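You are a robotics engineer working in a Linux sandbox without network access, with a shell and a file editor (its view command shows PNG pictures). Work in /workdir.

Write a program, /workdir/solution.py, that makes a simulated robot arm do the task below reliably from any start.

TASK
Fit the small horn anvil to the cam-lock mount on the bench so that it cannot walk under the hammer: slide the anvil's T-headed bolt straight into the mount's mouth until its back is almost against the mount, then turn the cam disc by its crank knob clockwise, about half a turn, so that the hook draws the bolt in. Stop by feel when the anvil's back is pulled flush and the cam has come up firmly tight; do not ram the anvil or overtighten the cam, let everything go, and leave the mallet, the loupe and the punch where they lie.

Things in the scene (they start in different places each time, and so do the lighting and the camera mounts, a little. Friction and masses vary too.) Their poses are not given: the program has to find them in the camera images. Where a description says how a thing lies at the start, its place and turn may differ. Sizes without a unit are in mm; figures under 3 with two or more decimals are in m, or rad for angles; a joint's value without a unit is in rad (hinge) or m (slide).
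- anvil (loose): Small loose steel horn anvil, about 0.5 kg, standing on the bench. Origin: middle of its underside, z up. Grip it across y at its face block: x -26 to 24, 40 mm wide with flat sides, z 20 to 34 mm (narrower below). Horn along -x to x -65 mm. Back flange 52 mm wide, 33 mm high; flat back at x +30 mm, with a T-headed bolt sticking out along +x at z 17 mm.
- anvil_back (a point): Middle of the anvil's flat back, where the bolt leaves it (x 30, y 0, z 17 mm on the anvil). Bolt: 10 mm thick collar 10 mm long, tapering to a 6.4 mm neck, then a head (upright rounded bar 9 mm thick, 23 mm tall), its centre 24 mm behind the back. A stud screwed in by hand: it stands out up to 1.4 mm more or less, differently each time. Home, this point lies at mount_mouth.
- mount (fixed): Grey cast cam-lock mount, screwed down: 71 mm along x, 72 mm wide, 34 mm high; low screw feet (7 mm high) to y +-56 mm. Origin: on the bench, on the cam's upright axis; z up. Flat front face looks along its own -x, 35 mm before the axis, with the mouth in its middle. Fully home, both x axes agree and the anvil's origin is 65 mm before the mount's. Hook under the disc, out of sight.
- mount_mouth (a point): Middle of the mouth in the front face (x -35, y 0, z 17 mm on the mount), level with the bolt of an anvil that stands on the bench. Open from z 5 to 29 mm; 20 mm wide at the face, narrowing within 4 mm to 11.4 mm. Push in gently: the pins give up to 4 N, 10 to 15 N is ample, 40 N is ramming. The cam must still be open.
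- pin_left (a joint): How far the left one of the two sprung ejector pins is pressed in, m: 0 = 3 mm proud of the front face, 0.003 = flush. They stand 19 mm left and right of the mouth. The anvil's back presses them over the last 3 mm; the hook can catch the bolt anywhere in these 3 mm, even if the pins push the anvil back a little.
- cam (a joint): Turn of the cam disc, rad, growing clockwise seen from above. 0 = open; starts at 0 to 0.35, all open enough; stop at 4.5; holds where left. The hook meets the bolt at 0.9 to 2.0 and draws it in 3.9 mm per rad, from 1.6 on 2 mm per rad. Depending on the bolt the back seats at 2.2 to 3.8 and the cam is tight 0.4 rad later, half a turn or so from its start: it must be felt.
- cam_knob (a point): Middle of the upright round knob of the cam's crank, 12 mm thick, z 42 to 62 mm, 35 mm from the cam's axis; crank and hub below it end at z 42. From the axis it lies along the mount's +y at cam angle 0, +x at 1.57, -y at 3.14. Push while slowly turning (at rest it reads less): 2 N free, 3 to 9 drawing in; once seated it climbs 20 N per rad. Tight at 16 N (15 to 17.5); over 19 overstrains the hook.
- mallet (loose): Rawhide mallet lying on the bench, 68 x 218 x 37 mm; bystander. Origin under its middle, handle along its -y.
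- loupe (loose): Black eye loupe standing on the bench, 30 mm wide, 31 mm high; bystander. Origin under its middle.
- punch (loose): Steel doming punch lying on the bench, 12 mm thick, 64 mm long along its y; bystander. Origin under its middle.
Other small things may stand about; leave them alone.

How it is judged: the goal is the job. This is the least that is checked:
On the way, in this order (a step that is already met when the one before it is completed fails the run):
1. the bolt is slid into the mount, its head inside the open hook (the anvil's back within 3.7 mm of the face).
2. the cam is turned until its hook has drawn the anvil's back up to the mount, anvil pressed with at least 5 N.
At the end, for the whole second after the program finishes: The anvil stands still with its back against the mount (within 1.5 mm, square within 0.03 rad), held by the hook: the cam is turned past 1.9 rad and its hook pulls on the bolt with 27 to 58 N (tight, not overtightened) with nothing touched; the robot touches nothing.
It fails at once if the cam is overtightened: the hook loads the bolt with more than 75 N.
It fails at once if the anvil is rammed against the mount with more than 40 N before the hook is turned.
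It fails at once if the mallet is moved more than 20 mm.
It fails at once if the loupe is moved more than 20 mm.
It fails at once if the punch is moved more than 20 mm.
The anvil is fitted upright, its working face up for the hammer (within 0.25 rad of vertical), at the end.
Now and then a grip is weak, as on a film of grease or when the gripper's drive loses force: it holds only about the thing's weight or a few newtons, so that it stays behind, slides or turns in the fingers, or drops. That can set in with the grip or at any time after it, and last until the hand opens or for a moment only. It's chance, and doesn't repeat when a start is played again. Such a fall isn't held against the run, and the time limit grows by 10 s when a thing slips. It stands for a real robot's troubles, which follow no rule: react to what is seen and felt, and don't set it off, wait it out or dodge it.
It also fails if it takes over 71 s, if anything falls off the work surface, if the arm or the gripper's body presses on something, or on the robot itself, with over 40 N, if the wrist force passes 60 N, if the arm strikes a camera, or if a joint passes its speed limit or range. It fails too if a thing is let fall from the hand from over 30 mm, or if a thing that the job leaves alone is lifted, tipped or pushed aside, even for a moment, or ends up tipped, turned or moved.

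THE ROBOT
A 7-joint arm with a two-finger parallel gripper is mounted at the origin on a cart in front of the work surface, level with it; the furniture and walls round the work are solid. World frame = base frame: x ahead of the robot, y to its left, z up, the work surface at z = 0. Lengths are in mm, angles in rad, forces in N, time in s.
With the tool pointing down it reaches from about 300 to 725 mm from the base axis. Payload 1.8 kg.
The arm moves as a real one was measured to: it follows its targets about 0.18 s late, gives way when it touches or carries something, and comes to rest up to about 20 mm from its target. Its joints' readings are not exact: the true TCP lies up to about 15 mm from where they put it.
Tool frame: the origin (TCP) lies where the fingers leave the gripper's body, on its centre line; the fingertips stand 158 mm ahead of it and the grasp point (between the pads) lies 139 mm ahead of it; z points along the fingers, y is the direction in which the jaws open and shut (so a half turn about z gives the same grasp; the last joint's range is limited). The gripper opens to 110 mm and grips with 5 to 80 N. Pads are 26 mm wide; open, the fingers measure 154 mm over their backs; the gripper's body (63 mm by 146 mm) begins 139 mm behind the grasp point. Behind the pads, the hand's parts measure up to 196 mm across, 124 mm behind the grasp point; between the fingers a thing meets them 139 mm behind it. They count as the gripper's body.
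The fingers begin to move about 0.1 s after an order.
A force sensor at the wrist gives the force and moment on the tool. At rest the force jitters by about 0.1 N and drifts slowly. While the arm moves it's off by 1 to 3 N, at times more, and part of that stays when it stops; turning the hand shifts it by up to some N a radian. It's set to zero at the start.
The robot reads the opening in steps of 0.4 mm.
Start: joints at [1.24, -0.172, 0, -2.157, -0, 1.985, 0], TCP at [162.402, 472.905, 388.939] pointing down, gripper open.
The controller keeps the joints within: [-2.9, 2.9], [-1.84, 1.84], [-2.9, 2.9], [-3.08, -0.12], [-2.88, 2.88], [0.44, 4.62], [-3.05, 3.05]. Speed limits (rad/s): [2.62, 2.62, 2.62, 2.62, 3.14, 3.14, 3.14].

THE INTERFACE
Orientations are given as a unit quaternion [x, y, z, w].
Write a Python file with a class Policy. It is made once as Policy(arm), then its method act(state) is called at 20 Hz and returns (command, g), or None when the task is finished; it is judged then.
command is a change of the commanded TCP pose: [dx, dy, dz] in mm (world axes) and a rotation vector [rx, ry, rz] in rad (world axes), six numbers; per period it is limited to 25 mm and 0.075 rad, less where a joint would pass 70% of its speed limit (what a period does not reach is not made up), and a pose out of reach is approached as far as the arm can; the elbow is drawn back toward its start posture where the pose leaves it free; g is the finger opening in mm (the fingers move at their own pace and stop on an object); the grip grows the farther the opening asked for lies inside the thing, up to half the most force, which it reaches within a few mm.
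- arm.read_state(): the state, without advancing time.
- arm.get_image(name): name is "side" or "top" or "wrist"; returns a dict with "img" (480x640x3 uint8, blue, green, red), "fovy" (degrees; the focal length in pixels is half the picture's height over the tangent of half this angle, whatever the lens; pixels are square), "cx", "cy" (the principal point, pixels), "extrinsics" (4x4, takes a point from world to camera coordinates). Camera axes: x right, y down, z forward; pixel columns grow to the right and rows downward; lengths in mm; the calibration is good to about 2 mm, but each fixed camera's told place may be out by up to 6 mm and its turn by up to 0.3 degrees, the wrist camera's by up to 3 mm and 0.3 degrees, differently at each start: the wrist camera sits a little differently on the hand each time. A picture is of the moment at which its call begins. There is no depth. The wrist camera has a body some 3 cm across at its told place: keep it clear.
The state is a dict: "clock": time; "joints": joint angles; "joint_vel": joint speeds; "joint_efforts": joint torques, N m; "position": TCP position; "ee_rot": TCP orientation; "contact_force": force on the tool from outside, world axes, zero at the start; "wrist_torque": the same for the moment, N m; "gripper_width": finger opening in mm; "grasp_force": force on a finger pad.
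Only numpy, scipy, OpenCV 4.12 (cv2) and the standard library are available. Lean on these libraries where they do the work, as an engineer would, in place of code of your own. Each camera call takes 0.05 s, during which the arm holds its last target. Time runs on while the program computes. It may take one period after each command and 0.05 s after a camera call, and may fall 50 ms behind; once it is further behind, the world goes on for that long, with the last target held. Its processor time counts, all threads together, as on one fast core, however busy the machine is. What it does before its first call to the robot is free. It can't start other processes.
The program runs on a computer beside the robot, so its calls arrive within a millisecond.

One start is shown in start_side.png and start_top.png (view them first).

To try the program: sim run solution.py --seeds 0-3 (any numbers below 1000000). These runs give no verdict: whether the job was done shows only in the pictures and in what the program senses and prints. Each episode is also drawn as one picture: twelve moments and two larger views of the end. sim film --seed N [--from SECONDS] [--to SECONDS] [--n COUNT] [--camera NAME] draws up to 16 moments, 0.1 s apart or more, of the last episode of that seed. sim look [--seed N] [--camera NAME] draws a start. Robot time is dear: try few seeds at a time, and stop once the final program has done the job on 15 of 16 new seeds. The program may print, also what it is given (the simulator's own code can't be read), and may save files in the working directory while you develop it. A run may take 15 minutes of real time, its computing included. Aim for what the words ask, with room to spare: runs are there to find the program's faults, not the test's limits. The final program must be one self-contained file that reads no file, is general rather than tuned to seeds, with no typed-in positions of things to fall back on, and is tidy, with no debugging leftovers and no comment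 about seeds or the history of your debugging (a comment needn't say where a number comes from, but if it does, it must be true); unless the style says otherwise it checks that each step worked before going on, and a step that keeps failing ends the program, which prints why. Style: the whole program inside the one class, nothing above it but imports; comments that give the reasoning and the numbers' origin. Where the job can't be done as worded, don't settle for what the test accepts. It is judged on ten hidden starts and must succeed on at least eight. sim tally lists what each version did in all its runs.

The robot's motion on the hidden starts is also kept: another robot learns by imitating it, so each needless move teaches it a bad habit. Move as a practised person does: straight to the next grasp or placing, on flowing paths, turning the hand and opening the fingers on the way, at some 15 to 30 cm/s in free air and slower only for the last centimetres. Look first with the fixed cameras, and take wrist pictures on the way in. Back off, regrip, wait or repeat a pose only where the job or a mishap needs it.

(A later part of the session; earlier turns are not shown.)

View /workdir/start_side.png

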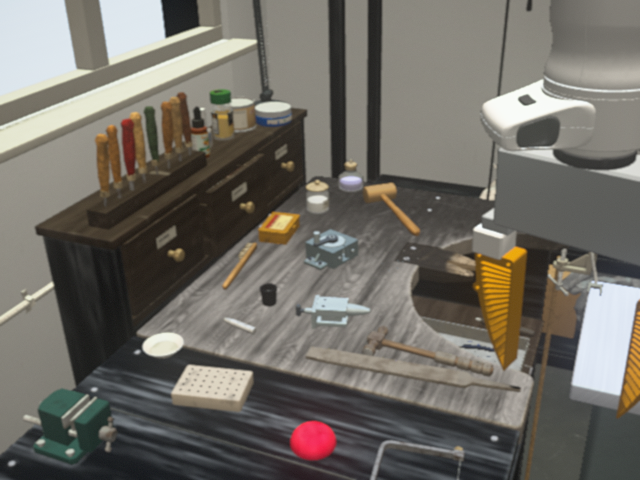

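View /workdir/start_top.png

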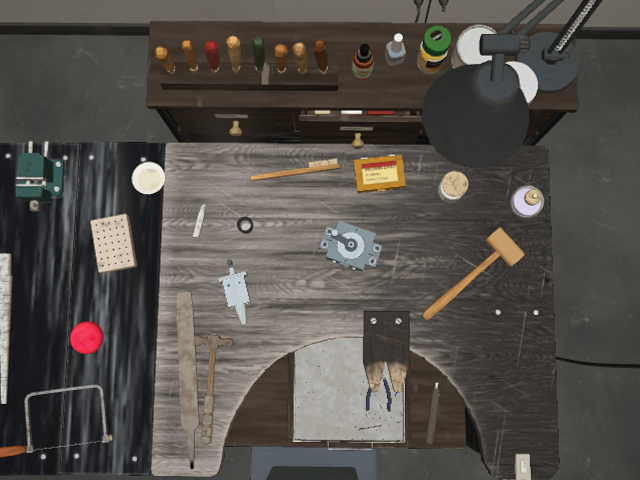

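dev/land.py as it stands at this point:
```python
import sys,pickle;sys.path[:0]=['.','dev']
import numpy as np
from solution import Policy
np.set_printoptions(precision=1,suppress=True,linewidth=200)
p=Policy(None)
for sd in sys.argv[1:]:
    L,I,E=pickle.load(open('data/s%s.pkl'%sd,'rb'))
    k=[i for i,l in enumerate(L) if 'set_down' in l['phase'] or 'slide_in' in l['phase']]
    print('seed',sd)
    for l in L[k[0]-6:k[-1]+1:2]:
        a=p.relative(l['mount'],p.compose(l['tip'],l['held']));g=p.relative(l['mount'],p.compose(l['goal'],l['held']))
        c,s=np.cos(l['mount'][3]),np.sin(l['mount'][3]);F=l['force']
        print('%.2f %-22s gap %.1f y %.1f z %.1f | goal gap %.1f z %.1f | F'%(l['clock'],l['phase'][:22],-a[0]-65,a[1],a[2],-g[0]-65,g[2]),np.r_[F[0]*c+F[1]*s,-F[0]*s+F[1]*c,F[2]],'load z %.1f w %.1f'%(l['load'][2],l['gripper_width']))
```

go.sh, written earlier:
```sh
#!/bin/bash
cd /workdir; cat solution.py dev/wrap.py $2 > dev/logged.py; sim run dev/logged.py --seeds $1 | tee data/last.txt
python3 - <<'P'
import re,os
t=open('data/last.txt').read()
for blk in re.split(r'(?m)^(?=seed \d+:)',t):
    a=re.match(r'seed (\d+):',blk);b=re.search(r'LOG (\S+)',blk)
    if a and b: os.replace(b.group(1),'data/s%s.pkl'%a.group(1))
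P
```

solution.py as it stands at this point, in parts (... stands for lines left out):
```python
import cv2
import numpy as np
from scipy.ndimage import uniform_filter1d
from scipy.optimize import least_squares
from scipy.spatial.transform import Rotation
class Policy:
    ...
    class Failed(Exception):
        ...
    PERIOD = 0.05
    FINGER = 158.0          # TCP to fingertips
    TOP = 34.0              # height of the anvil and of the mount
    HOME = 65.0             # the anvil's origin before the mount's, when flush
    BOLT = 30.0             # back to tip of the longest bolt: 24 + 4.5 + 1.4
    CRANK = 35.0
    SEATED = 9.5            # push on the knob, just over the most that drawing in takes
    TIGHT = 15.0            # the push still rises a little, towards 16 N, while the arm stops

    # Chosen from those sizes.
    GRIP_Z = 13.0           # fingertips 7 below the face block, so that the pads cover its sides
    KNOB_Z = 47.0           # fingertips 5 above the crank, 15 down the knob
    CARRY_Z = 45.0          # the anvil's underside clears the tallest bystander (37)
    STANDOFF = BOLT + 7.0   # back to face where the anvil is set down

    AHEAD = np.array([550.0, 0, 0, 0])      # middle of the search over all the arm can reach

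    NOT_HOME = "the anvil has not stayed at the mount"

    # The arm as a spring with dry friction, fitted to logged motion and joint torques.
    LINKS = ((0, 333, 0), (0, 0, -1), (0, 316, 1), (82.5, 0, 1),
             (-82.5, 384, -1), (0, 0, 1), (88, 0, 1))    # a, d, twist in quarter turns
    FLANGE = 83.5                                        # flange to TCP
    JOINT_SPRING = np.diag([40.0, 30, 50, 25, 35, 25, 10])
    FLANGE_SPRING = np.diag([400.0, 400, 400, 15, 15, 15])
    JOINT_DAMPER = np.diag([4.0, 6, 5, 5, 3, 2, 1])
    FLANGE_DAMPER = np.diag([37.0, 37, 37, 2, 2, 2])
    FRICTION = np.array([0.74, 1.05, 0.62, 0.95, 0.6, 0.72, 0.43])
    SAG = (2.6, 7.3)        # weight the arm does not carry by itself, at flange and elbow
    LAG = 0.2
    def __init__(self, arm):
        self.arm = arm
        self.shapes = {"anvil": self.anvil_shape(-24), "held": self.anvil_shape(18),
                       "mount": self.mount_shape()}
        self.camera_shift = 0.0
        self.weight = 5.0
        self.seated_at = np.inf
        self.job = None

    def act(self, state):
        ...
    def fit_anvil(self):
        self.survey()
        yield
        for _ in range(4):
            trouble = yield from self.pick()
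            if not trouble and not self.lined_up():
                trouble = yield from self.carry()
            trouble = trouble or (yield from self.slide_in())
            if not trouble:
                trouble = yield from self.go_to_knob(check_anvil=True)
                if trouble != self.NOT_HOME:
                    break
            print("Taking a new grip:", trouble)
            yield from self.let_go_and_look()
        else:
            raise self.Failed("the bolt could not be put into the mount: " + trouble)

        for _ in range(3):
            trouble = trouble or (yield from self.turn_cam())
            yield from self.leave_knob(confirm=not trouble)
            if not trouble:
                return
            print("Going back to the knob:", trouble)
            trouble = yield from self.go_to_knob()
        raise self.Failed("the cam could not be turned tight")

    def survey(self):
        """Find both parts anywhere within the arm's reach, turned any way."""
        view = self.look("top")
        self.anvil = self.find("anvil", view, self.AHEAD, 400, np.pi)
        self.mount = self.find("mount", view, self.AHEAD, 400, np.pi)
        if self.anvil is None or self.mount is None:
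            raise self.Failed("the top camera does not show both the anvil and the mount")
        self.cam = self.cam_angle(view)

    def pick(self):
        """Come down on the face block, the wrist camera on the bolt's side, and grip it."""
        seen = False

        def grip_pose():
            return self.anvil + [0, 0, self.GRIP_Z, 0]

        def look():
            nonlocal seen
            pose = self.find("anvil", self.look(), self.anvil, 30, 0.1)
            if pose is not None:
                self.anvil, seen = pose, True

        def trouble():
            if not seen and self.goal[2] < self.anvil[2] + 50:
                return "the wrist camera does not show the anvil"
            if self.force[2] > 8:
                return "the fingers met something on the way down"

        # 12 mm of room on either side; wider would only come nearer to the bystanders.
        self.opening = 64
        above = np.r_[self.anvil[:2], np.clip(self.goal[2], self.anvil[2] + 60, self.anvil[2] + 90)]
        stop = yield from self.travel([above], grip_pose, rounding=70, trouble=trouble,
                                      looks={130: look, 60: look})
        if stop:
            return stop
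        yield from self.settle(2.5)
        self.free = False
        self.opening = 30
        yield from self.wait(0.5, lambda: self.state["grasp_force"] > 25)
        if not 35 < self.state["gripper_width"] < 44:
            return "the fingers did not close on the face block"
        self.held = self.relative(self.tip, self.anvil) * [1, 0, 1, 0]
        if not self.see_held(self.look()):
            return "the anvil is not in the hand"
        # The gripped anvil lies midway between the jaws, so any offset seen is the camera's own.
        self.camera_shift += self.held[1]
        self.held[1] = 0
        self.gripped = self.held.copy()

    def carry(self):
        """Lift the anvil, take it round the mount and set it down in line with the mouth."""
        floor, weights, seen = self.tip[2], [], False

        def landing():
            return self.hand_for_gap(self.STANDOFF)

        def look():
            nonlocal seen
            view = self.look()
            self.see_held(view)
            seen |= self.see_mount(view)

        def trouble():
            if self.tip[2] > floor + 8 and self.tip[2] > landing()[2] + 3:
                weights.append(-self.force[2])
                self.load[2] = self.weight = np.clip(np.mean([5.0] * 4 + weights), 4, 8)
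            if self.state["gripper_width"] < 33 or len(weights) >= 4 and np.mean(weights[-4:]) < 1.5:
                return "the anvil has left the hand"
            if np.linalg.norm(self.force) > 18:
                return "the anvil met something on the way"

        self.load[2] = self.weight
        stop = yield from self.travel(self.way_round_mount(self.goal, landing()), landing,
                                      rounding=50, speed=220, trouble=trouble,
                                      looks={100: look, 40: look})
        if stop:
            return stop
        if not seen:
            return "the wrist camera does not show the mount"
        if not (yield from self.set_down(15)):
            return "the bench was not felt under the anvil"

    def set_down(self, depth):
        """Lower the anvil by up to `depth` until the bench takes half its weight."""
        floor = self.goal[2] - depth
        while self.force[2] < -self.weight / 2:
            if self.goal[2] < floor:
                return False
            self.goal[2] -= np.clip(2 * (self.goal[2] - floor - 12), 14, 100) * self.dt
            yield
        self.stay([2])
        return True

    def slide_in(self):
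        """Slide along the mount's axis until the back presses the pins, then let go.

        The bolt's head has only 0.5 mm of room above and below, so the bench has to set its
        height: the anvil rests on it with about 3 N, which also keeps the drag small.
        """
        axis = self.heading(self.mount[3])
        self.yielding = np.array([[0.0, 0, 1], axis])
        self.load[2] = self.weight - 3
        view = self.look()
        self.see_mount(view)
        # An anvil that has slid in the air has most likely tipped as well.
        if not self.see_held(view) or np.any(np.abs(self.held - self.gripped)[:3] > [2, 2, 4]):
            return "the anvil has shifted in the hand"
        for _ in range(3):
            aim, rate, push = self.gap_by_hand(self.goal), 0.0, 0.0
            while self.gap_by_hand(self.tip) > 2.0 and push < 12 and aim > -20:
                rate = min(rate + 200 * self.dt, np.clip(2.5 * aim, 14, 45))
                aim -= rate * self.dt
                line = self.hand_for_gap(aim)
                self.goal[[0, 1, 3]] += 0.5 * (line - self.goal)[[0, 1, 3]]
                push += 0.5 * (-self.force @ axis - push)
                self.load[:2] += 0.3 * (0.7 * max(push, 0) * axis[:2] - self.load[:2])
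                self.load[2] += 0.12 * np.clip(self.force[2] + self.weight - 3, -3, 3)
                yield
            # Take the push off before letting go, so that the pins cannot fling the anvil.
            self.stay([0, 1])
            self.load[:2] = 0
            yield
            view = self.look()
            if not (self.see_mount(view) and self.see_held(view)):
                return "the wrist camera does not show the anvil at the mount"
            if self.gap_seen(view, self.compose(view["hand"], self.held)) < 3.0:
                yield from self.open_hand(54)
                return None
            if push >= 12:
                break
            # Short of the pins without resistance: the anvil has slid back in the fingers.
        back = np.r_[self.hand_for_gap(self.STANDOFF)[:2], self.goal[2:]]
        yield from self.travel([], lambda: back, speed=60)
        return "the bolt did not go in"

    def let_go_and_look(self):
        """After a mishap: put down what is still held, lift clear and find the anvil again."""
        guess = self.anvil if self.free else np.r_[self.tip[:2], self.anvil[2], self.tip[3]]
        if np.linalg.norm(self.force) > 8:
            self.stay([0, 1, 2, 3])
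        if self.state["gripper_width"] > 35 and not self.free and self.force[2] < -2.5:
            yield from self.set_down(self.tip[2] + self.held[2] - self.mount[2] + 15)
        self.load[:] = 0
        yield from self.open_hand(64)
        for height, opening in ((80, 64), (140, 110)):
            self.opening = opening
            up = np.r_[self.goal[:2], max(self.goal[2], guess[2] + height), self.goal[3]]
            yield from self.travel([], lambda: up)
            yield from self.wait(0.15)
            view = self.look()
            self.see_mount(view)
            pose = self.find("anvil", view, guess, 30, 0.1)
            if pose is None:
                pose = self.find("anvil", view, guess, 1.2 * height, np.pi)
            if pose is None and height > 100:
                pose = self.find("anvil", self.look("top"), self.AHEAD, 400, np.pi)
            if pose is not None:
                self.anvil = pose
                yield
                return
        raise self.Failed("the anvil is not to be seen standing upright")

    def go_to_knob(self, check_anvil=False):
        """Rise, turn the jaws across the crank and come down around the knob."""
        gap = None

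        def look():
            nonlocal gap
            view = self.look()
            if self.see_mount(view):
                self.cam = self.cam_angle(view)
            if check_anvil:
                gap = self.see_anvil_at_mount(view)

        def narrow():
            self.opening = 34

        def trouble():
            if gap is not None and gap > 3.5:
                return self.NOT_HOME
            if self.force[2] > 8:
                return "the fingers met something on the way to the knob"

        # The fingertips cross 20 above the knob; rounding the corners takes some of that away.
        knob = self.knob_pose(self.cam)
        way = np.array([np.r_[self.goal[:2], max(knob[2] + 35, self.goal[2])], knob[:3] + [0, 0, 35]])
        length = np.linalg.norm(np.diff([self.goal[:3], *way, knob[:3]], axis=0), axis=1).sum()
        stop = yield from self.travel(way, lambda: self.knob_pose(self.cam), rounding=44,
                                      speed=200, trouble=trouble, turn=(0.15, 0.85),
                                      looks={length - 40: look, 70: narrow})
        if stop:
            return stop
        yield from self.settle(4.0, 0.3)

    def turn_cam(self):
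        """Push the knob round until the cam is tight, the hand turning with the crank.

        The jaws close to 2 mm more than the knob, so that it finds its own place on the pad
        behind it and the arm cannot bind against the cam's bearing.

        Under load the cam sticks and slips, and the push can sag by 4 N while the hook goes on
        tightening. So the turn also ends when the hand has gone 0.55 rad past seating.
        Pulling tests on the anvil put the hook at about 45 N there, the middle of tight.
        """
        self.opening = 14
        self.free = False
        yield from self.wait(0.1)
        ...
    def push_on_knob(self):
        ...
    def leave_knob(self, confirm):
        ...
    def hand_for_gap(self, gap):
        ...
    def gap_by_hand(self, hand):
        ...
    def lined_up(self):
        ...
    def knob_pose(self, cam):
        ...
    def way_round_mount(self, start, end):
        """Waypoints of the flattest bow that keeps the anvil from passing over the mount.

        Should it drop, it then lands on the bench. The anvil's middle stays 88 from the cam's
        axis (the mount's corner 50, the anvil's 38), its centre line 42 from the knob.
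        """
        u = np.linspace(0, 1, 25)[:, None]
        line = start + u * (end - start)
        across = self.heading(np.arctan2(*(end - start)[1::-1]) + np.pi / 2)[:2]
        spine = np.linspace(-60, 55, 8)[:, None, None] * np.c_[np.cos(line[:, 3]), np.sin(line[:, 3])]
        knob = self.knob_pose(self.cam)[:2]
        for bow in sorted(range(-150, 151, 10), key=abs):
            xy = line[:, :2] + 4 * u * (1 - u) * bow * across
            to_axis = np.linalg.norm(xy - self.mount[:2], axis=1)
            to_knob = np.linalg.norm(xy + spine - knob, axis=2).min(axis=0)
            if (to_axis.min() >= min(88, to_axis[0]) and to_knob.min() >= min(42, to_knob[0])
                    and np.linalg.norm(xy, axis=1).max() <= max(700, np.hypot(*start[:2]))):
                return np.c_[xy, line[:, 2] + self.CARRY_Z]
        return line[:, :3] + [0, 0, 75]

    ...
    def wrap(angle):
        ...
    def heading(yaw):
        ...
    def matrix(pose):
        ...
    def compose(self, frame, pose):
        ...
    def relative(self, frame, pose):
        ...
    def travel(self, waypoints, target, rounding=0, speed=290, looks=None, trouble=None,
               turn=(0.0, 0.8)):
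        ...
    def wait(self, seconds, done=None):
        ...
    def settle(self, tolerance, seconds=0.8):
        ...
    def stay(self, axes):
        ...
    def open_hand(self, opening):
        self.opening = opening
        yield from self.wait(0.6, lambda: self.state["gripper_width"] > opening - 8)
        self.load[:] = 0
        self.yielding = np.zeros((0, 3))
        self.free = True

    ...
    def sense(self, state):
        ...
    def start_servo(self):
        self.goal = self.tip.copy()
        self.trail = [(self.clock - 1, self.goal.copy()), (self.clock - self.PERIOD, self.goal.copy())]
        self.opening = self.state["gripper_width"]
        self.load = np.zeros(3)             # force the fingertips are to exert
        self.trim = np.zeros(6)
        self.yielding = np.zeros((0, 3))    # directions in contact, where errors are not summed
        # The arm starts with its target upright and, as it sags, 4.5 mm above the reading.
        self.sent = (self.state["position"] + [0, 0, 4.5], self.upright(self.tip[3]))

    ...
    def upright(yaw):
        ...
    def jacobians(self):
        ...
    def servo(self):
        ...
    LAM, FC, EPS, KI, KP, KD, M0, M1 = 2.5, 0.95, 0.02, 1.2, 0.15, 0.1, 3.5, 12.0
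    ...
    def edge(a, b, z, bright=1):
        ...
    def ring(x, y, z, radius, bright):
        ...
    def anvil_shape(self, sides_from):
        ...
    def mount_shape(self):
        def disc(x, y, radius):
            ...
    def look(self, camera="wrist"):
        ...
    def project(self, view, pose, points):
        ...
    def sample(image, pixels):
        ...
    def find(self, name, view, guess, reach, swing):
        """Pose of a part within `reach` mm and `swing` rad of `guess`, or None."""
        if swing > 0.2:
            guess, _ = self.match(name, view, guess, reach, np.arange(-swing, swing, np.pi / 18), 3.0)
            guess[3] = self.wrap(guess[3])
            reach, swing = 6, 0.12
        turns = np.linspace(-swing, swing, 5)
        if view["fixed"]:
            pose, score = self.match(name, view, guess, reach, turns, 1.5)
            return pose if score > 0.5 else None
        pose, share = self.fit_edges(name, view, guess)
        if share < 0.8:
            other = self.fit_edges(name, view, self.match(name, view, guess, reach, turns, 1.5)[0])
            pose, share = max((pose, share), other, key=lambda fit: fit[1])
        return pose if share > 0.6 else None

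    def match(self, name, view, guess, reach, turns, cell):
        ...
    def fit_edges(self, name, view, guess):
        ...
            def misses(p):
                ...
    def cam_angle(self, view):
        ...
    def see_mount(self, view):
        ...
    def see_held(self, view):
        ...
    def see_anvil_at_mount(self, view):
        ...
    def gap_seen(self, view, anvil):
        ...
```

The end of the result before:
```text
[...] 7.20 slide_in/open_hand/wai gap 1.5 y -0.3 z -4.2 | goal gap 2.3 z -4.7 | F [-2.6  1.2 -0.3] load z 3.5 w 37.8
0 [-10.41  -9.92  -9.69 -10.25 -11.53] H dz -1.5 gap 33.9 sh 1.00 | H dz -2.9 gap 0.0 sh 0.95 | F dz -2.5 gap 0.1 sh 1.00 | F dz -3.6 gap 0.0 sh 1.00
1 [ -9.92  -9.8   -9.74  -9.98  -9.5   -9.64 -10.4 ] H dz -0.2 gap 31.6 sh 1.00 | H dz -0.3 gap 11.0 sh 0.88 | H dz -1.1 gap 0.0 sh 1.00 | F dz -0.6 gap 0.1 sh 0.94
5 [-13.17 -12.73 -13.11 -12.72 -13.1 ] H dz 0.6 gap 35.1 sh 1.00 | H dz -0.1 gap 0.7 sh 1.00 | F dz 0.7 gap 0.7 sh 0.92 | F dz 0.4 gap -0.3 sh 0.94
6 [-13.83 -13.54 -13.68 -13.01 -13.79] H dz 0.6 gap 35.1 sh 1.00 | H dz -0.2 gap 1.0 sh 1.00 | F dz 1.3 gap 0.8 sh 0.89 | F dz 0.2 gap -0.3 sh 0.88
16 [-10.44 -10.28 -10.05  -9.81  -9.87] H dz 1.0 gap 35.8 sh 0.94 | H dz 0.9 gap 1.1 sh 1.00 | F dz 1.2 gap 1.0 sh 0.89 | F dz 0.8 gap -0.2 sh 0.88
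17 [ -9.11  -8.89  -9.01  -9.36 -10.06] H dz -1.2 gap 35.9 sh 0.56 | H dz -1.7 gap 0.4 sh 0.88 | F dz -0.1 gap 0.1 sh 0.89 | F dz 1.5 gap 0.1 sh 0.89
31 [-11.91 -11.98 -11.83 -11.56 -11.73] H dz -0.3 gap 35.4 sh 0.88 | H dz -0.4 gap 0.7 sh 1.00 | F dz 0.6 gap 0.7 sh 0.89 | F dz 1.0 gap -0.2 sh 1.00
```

```bash
cd /workdir && cp solution.py dev/v12.py && python3 - <<'P'
s=open('solution.py').read()
def rep(a,b):
    global s
    assert s.count(a)==1,(s.count(a),a)
    s=s.replace(a,b)
def block(a,b,new):
    global s
    i=s.index(a);j=s.index(b,i);s=s[:i]+new+s[j:]

rep('''    GRIP_Z = 13.0           # fingertips 7 below the face block, so that the pads cover its sides
''','''    GRIP_Z = 11.0           # the pads' middle, 19 behind the tips, then lies on the face block
    GRIPPED = 33.0          # jaws asked for 30 stop wider on the 40 block, though the fingers bend
''')
rep('''    STANDOFF = BOLT + 7.0   # back to face where the anvil is set down

    AHEAD = np.array([550.0, 0, 0, 0])      # middle of the search over all the arm can reach

''','''    STANDOFF = BOLT + 7.0   # back to face where the anvil is set down
    INSIDE = 18.0           # back to face when all of the shortest bolt's head is in the mouth

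''')
rep('''        self.seated_at = np.inf
''','''        self.seated_at = np.inf
        self.first_grip = None
        self.misses = 0
''')
block('    def survey(self):','    def pick(self):','''    def survey(self):
        """Find both parts anywhere on the bench within the arm's reach, turned any way."""
        view, ahead = self.look("top"), np.array([450.0, 0, 0, 0])
        self.anvil = self.find("anvil", view, ahead, 400, np.pi)
        self.mount = self.find("mount", view, ahead, 400, np.pi)
        if self.anvil is None or self.mount is None:
            raise self.Failed("the top camera does not show both the anvil and the mount")
        self.cam = self.cam_angle(view)

''')
rep('''        self.opening = 64
        above =''','''        self.opening, self.holding = 64, False
        above =''')
rep('''        if not 35 < self.state["gripper_width"] < 44:''','''        if not self.GRIPPED < self.state["gripper_width"] < 44:''')
rep('''        self.gripped = self.held.copy()
''','''        self.gripped = self.held.copy()
        self.holding = self.on_bench = True
        if self.first_grip is None:
            self.first_grip = self.tip.copy()
''')
block('    def carry(self):','    def go_to_knob(','''    def carry(self):
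        """Take the anvil round the mount and set it down in line with the mouth."""
        seen = False

        def landing():
            return self.hand_for_gap(self.STANDOFF) + [0, 0, 2.5, 0]

        def look():
            nonlocal seen
            view = self.look()
            self.see_held(view)
            seen |= self.see_mount(view)

        stop = yield from self.haul(landing, {100: look, 40: look})
        if stop:
            return stop
        if not seen:
            return "the wrist camera does not show the mount"
        # The camera gives the bench's height within 2 mm. If nothing is felt 3.5 below that, the
        # anvil hangs over the cut-out in the bench; at 5.5 the bolt's head would touch.
        self.on_bench = yield from self.set_down(landing()[2] - 6)

    def haul(self, target, looks=None):
        """Lift the anvil over to `target()`, weighing it on the way to know that it is there."""
        floor, weights = self.tip[2], []

        def trouble():
            if self.tip[2] > floor + 8 and self.tip[2] > target()[2] + 3:
                weights.append(-self.force[2])
                self.load[2] = self.weight = np.clip(np.mean([5.0] * 4 + weights), 4, 8)
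            light = len(weights) >= 4 and np.mean(weights[-4:]) < 1.5
            if light or self.state["gripper_width"] < self.GRIPPED:
                self.holding = False
                return "the anvil has left the hand"
            if np.linalg.norm(self.force) > 18:
                return "the anvil met something on the way"

        self.load[:] = 0, 0, self.weight
        self.yielding = np.zeros((0, 3))
        return (yield from self.travel(self.way_round_mount(self.goal, target()), target,
                                       rounding=50, speed=220, trouble=trouble, looks=looks))

    def set_down(self, lowest):
        """Lower the hand until the bench takes half the anvil's weight; False if it does not."""
        while self.force[2] < -self.weight / 2 and self.tip[2] > lowest and self.goal[2] > lowest - 10:
            self.goal[2] -= 14 * self.dt
            yield
        self.stay([2])
        return self.force[2] >= -self.weight / 2

    def slide_in(self):
        """Put the bolt into the mouth until the back is on the pins, then let go."""
        view = self.look()
        self.see_mount(view)
        # An anvil that has slid in the air has most likely tipped as well.
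        if not self.see_held(view) or np.any(np.abs(self.held - self.gripped)[:3] > [2, 2, 4]):
            return "the anvil has shifted in the hand"
        for _ in range(3):
            blocked = yield from self.push_in()
            view = self.look()
            if not (self.see_mount(view) and self.see_held(view)):
                return "the wrist camera does not show the anvil at the mount"
            if self.gap_seen(view, self.compose(view["hand"], self.held)) < 3.0:
                yield from self.open_hand(54)
                return None
            # If it is short of the pins but was not blocked, it has only slid back in the fingers.
            if blocked and self.gap_by_hand(self.tip) < self.INSIDE:
                return "the bolt is stuck in the mouth"
            if blocked:
                self.misses += 1
                yield from self.back_off()
        return "the bolt did not go in"

    def push_in(self):
        """Slide along the mount's axis to 2 mm from the face; True if it takes 12 N before.

        The bolt's head has only 0.5 mm of room above and below, so the bench sets its height: the
        anvil rests on it with about 3 N, which also keeps the drag small. Over the cut-out the
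        camera has to do, until the head is in. Too high is then the better side to err on: the
        head's round end guides it down, whereas the flange would catch on the bench's edge.
        """
        axis = self.heading(self.mount[3])
        if self.on_bench:
            self.load[2] = self.weight - 3
        elif self.gap_by_hand(self.tip) > self.BOLT:
            level = self.hand_for_gap(self.gap_by_hand(self.goal))
            level[2] += (1, 3, -1)[self.misses % 3]
            self.load[2] = self.weight
            yield from self.travel([], lambda: level, speed=60)
            yield from self.wait(0.4, lambda: abs(level[2] - self.tip[2]) < 1)
        aim, rate, push = self.gap_by_hand(self.goal), 0.0, 0.0
        while self.gap_by_hand(self.tip) > 2.0 and push < 12 and aim > -20:
            rate = min(rate + 200 * self.dt, np.clip(2.5 * aim, 14, 45))
            aim -= rate * self.dt
            line = self.hand_for_gap(aim)
            self.goal[[0, 1, 3]] += 0.5 * (line - self.goal)[[0, 1, 3]]
            push += 0.5 * (-self.force @ axis - push)
            self.load[:2] += 0.3 * (0.7 * max(push, 0) * axis[:2] - self.load[:2])
            self.yielding = np.array([axis])
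            if self.on_bench or self.gap_by_hand(self.tip) < self.INSIDE + 4:
                self.yielding = np.array([axis, [0, 0, 1]])
                self.load[2] += 0.12 * np.clip(self.force[2] + self.weight - 3, -3, 3)
            yield
        # Take the push off before letting go, so that the pins cannot fling the anvil.
        self.stay([0, 1])
        self.load[:2] = 0
        yield
        return push >= 12

    def back_off(self):
        back = np.r_[self.hand_for_gap(self.STANDOFF)[:2], self.goal[2:]]
        self.yielding = np.array([[0.0, 0, 1]] if self.on_bench else np.zeros((0, 3)))
        yield from self.travel([], lambda: back, speed=60)
        yield from self.settle(3.0, 0.4)

    def put_down(self):
        """After a mishap, leave the anvil where it can stand by itself.

        With the head in the mouth it cannot tip. Further out it may be over the cut-out, so it goes
        back to where it first stood, coming in high because it may hang low in the fingers.
        """
        if np.linalg.norm(self.force) > 8:
            self.stay([0, 1, 2, 3])
        if self.holding and self.state["gripper_width"] > self.GRIPPED:
            if self.lined_up() and self.gap_by_hand(self.tip) < self.INSIDE:
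                return
            if self.lined_up():
                yield from self.back_off()
            if not (yield from self.haul(lambda: self.first_grip + [0, 0, 12, 0])):
                yield from self.set_down(self.first_grip[2] - 8)

    def let_go_and_look(self):
        """Open the hand, lift clear and find the anvil again, if need be from higher up."""
        guess = self.anvil if self.free else np.r_[self.tip[:2], self.anvil[2], self.tip[3]]
        self.load[:] = 0
        yield from self.open_hand(64)
        for height, opening in ((80, 64), (150, 110)):
            self.opening = opening
            up = np.r_[guess[:2], max(self.goal[2], guess[2] + height), self.goal[3]]
            yield from self.travel([], lambda: up)
            yield from self.wait(0.15)
            view = self.look()
            self.see_mount(view)
            pose = self.find("anvil", view, guess, 30, 0.1)
            if pose is None:
                pose = self.find("anvil", view, guess, 1.2 * height, np.pi)
            if pose is not None:
                self.anvil = pose
                yield
                return
        raise self.Failed("the anvil is not to be seen standing upright on the bench")

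''')
rep('''            print("Taking a new grip:", trouble)
''','''            print("Taking a new grip:", trouble)
            yield from self.put_down()
''')
rep('''        self.yielding = np.zeros((0, 3))
        self.free = True
''','''        self.yielding = np.zeros((0, 3))
        self.free, self.holding = True, False
''')
rep('''        line = start + u * (end - start)
''','''        line = start + u * (end - start)
        line[:, 2] = np.minimum(line[:, 2], end[2] + 15)    # a start in mid-air adds no height
''')
rep('''return pose if score > 0.5 else None''','''return pose if score > 0.6 else None''')
rep('''        return pose if share > 0.6 else None''','''        # The joint readings are out by up to 15 mm; a fit far above or below that is something else.
        return pose if share > (0.5 if name == "held" else 0.6) and abs(pose[2] - guess[2]) < 25 else None''')
open('solution.py','w').write(s)
P
python3 dev/tvis.py | head -36 | awk '{print $1,$2,$(NF-3),$(NF-2),$(NF-1),$NF}' | tr '\n' ';'; dev/go.sh 27
```

```text
0 0.26 [0.91, 0.93, 0.86, 0.88];1 0.25 [0.9, 0.91, 0.85, 0.84];2 0.25 [0.91, 0.91, 0.82, 0.81];3 0.27 [0.86, 0.92, 0.81, 0.85];4 0.25 [0.86, 0.87, 0.79, 0.81];5 0.25 [0.88, 0.9, 0.83, 0.84];6 0.26 [0.71, 0.72, 0.82, 0.84];7 0.26 [0.84, 0.9, 0.85, 0.84];8 0.26 [0.87, 0.9, 0.82, 0.86];9 0.26 [0.89, 0.9, 0.82, 0.82];10 0.28 [0.9, 0.91, 0.84, 0.86];11 0.30 [0.9, 0.94, 0.84, 0.86];12 0.29 [0.88, 0.89, 0.82, 0.84];13 0.25 [0.88, 0.93, 0.84, 0.85];14 0.27 [0.87, 0.9, 0.82, 0.85];15 0.27 [0.84, 0.9, 0.82, 0.83];16 0.26 [0.91, 0.93, 0.8, 0.83];17 0.26 [0.78, 0.79, 0.81, 0.8];18 0.27 [0.85, 0.91, 0.83, 0.84];19 0.26 [0.83, 0.84, 0.85, 0.85];20 0.26 [0.79, 0.8, 0.84, 0.86];21 0.27 [0.86, 0.89, 0.82, 0.83];22 0.27 [0.84, 0.85, 0.82, 0.84];23 0.28 [0.89, 0.89, 0.83, 0.84];24 0.27 [0.89, 0.91, 0.84, 0.85];25 0.27 [0.87, 0.91, 0.82, 0.82];26 0.27 [0.86, 0.88, 0.84, 0.83];27 0.26 [0.86, 0.91, 0.85, 0.87];28 0.27 [0.92, 0.93, 0.85, 0.85];29 0.27 [0.9, 0.94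, 0.83, 0.82];30 0.27 [0.92, 0.93, 0.8, 0.82];31 0.27 [0.86, 0.92, 0.78, 0.79];32 0.28 [0.91, 0.92, 0.79, 0.82];33 0.26 [0.86, 0.87, 0.82, 0.81];34 0.26 [0.91, 0.92, 0.82, 0.85];35 0.26 [0.75, 0.79, 0.81, 0.83];seed 27: ran (17.46 s, 0.31 s of it while the program computed)
  peaks (forces smoothed over 0.04 s; joint_speed as a share of its limit): {'wrist_N': 15.86, 'joint_speed': 0.44}
  printed:
    9.21 gap 1.61  yaw 0.003 cam 0.26
    9.71 gap 1.74  yaw 0.008 cam 0.32
    16.06 gap -0.11  yaw -0.005 cam 2.74
    seat 2.49 peak 15.5 LOG data/r_1799220296816.pkl t=16.1
seed 27 drawn, picture: /workdir/pics/film_18_27.png
1 run
```

```bash
cd /workdir && python3 dev/land.py 27 | cut -c1-130; python3 -c "
import cv2,numpy as np
cv2.imwrite('m3.png',np.vstack([np.hstack([cv2.imread('tops/%d.png'%s) for s in r]) for r in((6,35),(17,20))]))"
```

View /workdir/m3.png

View /workdir/pics/film_18_27.png

```text
seed 27
6.06 carry/haul/travel      gap 34.2 y 5.4 z 39.2 | goal gap 36.8 z 15.0 | F [-3.  -3.4 -4.6] load z 6.0 w 37.8
6.16 carry/haul/travel      gap 33.4 y -1.5 z 30.4 | goal gap 36.9 z 7.0 | F [-0.7 -2.3 -4.7] load z 5.9 w 37.8
6.26 carry/haul/travel      gap 32.6 y -1.0 z 15.5 | goal gap 36.9 z 3.1 | F [ 1.  -0.6 -6.6] load z 5.9 w 37.8
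6.36 carry/set_down         gap 37.6 y -0.6 z 3.6 | goal gap 37.0 z 1.8 | F [-1.4  0.2 -8.1] load z 5.9 w 37.8
6.46 carry/set_down         gap 36.0 y -1.0 z -0.8 | goal gap 37.0 z 0.4 | F [-0.2 -0.3 -7.8] load z 5.9 w 37.8
6.56 carry/set_down         gap 34.3 y -0.9 z -1.0 | goal gap 37.0 z -1.0 | F [-0.4  0.3 -6.2] load z 5.9 w 37.8
6.66 carry/set_down         gap 34.9 y -0.7 z -1.4 | goal gap 37.0 z -2.4 | F [-0.5  0.3 -6.3] load z 5.9 w 37.8
6.76 carry/set_down         gap 35.7 y -0.9 z -2.2 | goal gap 37.0 z -3.8 | F [-0.6 -0.3 -6.1] load z 5.9 w 37.8
6.91 slide_in/push_in/trave gap 35.2 y -1.6 z -4.3 | goal gap 36.6 z -0.0 | F [ 0.2  0.2 -6.4] load z 5.9 w 37.8
7.01 slide_in/push_in/wait  gap 35.4 y -1.3 z -5.8 | goal gap 36.6 z 1.0 | F [-0.5 -0.1 -7.7] load z 5.9 w 37.8
7.11 slide_in/push_in/wait  gap 35.7 y -0.7 z -4.3 | goal gap 36.6 z 1.0 | F [-0.5 -0.2 -6. ] load z 5.9 w 37.8
7.21 slide_in/push_in/wait  gap 35.2 y -0.1 z -1.8 | goal gap 36.6 z 1.0 | F [-0.4  0.3 -5.6] load z 5.9 w 37.8
7.31 slide_in/push_in/wait  gap 34.8 y -0.3 z -1.0 | goal gap 36.6 z 1.0 | F [-0.3  0.4 -5.9] load z 5.9 w 37.8
7.41 slide_in/push_in       gap 35.0 y -0.9 z -1.0 | goal gap 36.3 z 1.0 | F [-0.3 -0.2 -6.1] load z 5.9 w 37.8
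7.51 slide_in/push_in       gap 35.0 y -1.0 z -0.9 | goal gap 34.7 z 1.0 | F [-0.3 -0.1 -6.1] load z 5.9 w 37.8
7.61 slide_in/push_in       gap 34.8 y -0.7 z -0.9 | goal gap 31.2 z 1.0 | F [ 0.  -0.1 -6.3] load z 5.9 w 37.8
7.71 slide_in/push_in       gap 33.8 y -0.2 z -0.7 | goal gap 27.0 z 1.0 | F [-1.   0.2 -6.5] load z 5.9 w 37.8
7.81 slide_in/push_in       gap 30.6 y 0.2 z -0.5 | goal gap 22.6 z 1.0 | F [-1.  -0.2 -6. ] load z 5.9 w 37.8
7.91 slide_in/push_in       gap 25.8 y 0.5 z -0.2 | goal gap 18.1 z 1.0 | F [ 0.1 -0.1 -6.1] load z 5.9 w 37.8
8.01 slide_in/push_in       gap 21.3 y 0.8 z -0.2 | goal gap 14.1 z 1.0 | F [-0.4  0.2 -6.7] load z 5.6 w 37.8
8.11 slide_in/push_in       gap 17.6 y 0.8 z -0.5 | goal gap 10.8 z 1.0 | F [-0.5  0.4 -6.3] load z 4.8 w 37.8
8.21 slide_in/push_in       gap 13.0 y 0.5 z -0.2 | goal gap 8.3 z 1.0 | F [ 0.   0.3 -6.6] load z 4.1 w 37.8
8.31 slide_in/push_in       gap 10.0 y 0.5 z -0.4 | goal gap 6.3 z 1.0 | F [ 0.1 -0.9 -6.2] load z 3.4 w 37.8
8.41 slide_in/push_in       gap 9.1 y 0.2 z -0.7 | goal gap 4.8 z 1.0 | F [-1.4 -0.1 -4.3] load z 3.1 w 37.8
8.51 slide_in/push_in       gap 7.4 y 0.1 z -0.6 | goal gap 3.4 z 1.0 | F [-0.3 -0.4 -6. ] load z 2.3 w 37.8
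8.61 slide_in/push_in       gap 6.8 y -0.0 z -0.7 | goal gap 1.9 z 1.0 | F [-0.2 -0.3 -5.4] load z 2.4 w 37.8
8.71 slide_in/push_in       gap 6.3 y -0.1 z -0.7 | goal gap 0.5 z 1.0 | F [-1.5 -0.4 -5.1] load z 2.5 w 37.8
8.81 slide_in/push_in       gap 4.3 y -0.0 z -0.6 | goal gap -0.9 z 1.0 | F [-1.4 -0.2 -4.8] load z 2.0 w 37.8
8.91 slide_in/push_in       gap 2.4 y -0.2 z -0.7 | goal gap -2.3 z 1.0 | F [-5.3  0.4  1.3] load z 2.3 w 37.8
9.01 slide_in/push_in       gap 2.4 y -0.1 z -0.6 | goal gap -3.7 z 1.0 | F [-4.6  0.1 -1.3] load z 2.6 w 37.8
9.11 slide_in/push_in       gap 1.9 y -0.2 z -0.6 | goal gap 1.9 z 1.0 | F [-5.3  0.5 -2.2] load z 2.8 w 37.8
9.26 slide_in/open_hand/wai gap 1.8 y 0.4 z -1.0 | goal gap 2.4 z 0.7 | F [-1.2  1.3 -1.8] load z 2.8 w 37.8
9.36 slide_in/open_hand/wai gap 1.7 y 0.2 z -0.9 | goal gap 2.4 z 0.7 | F [-0.1 -0.  -0.1] load z 2.8 w 45.7
```

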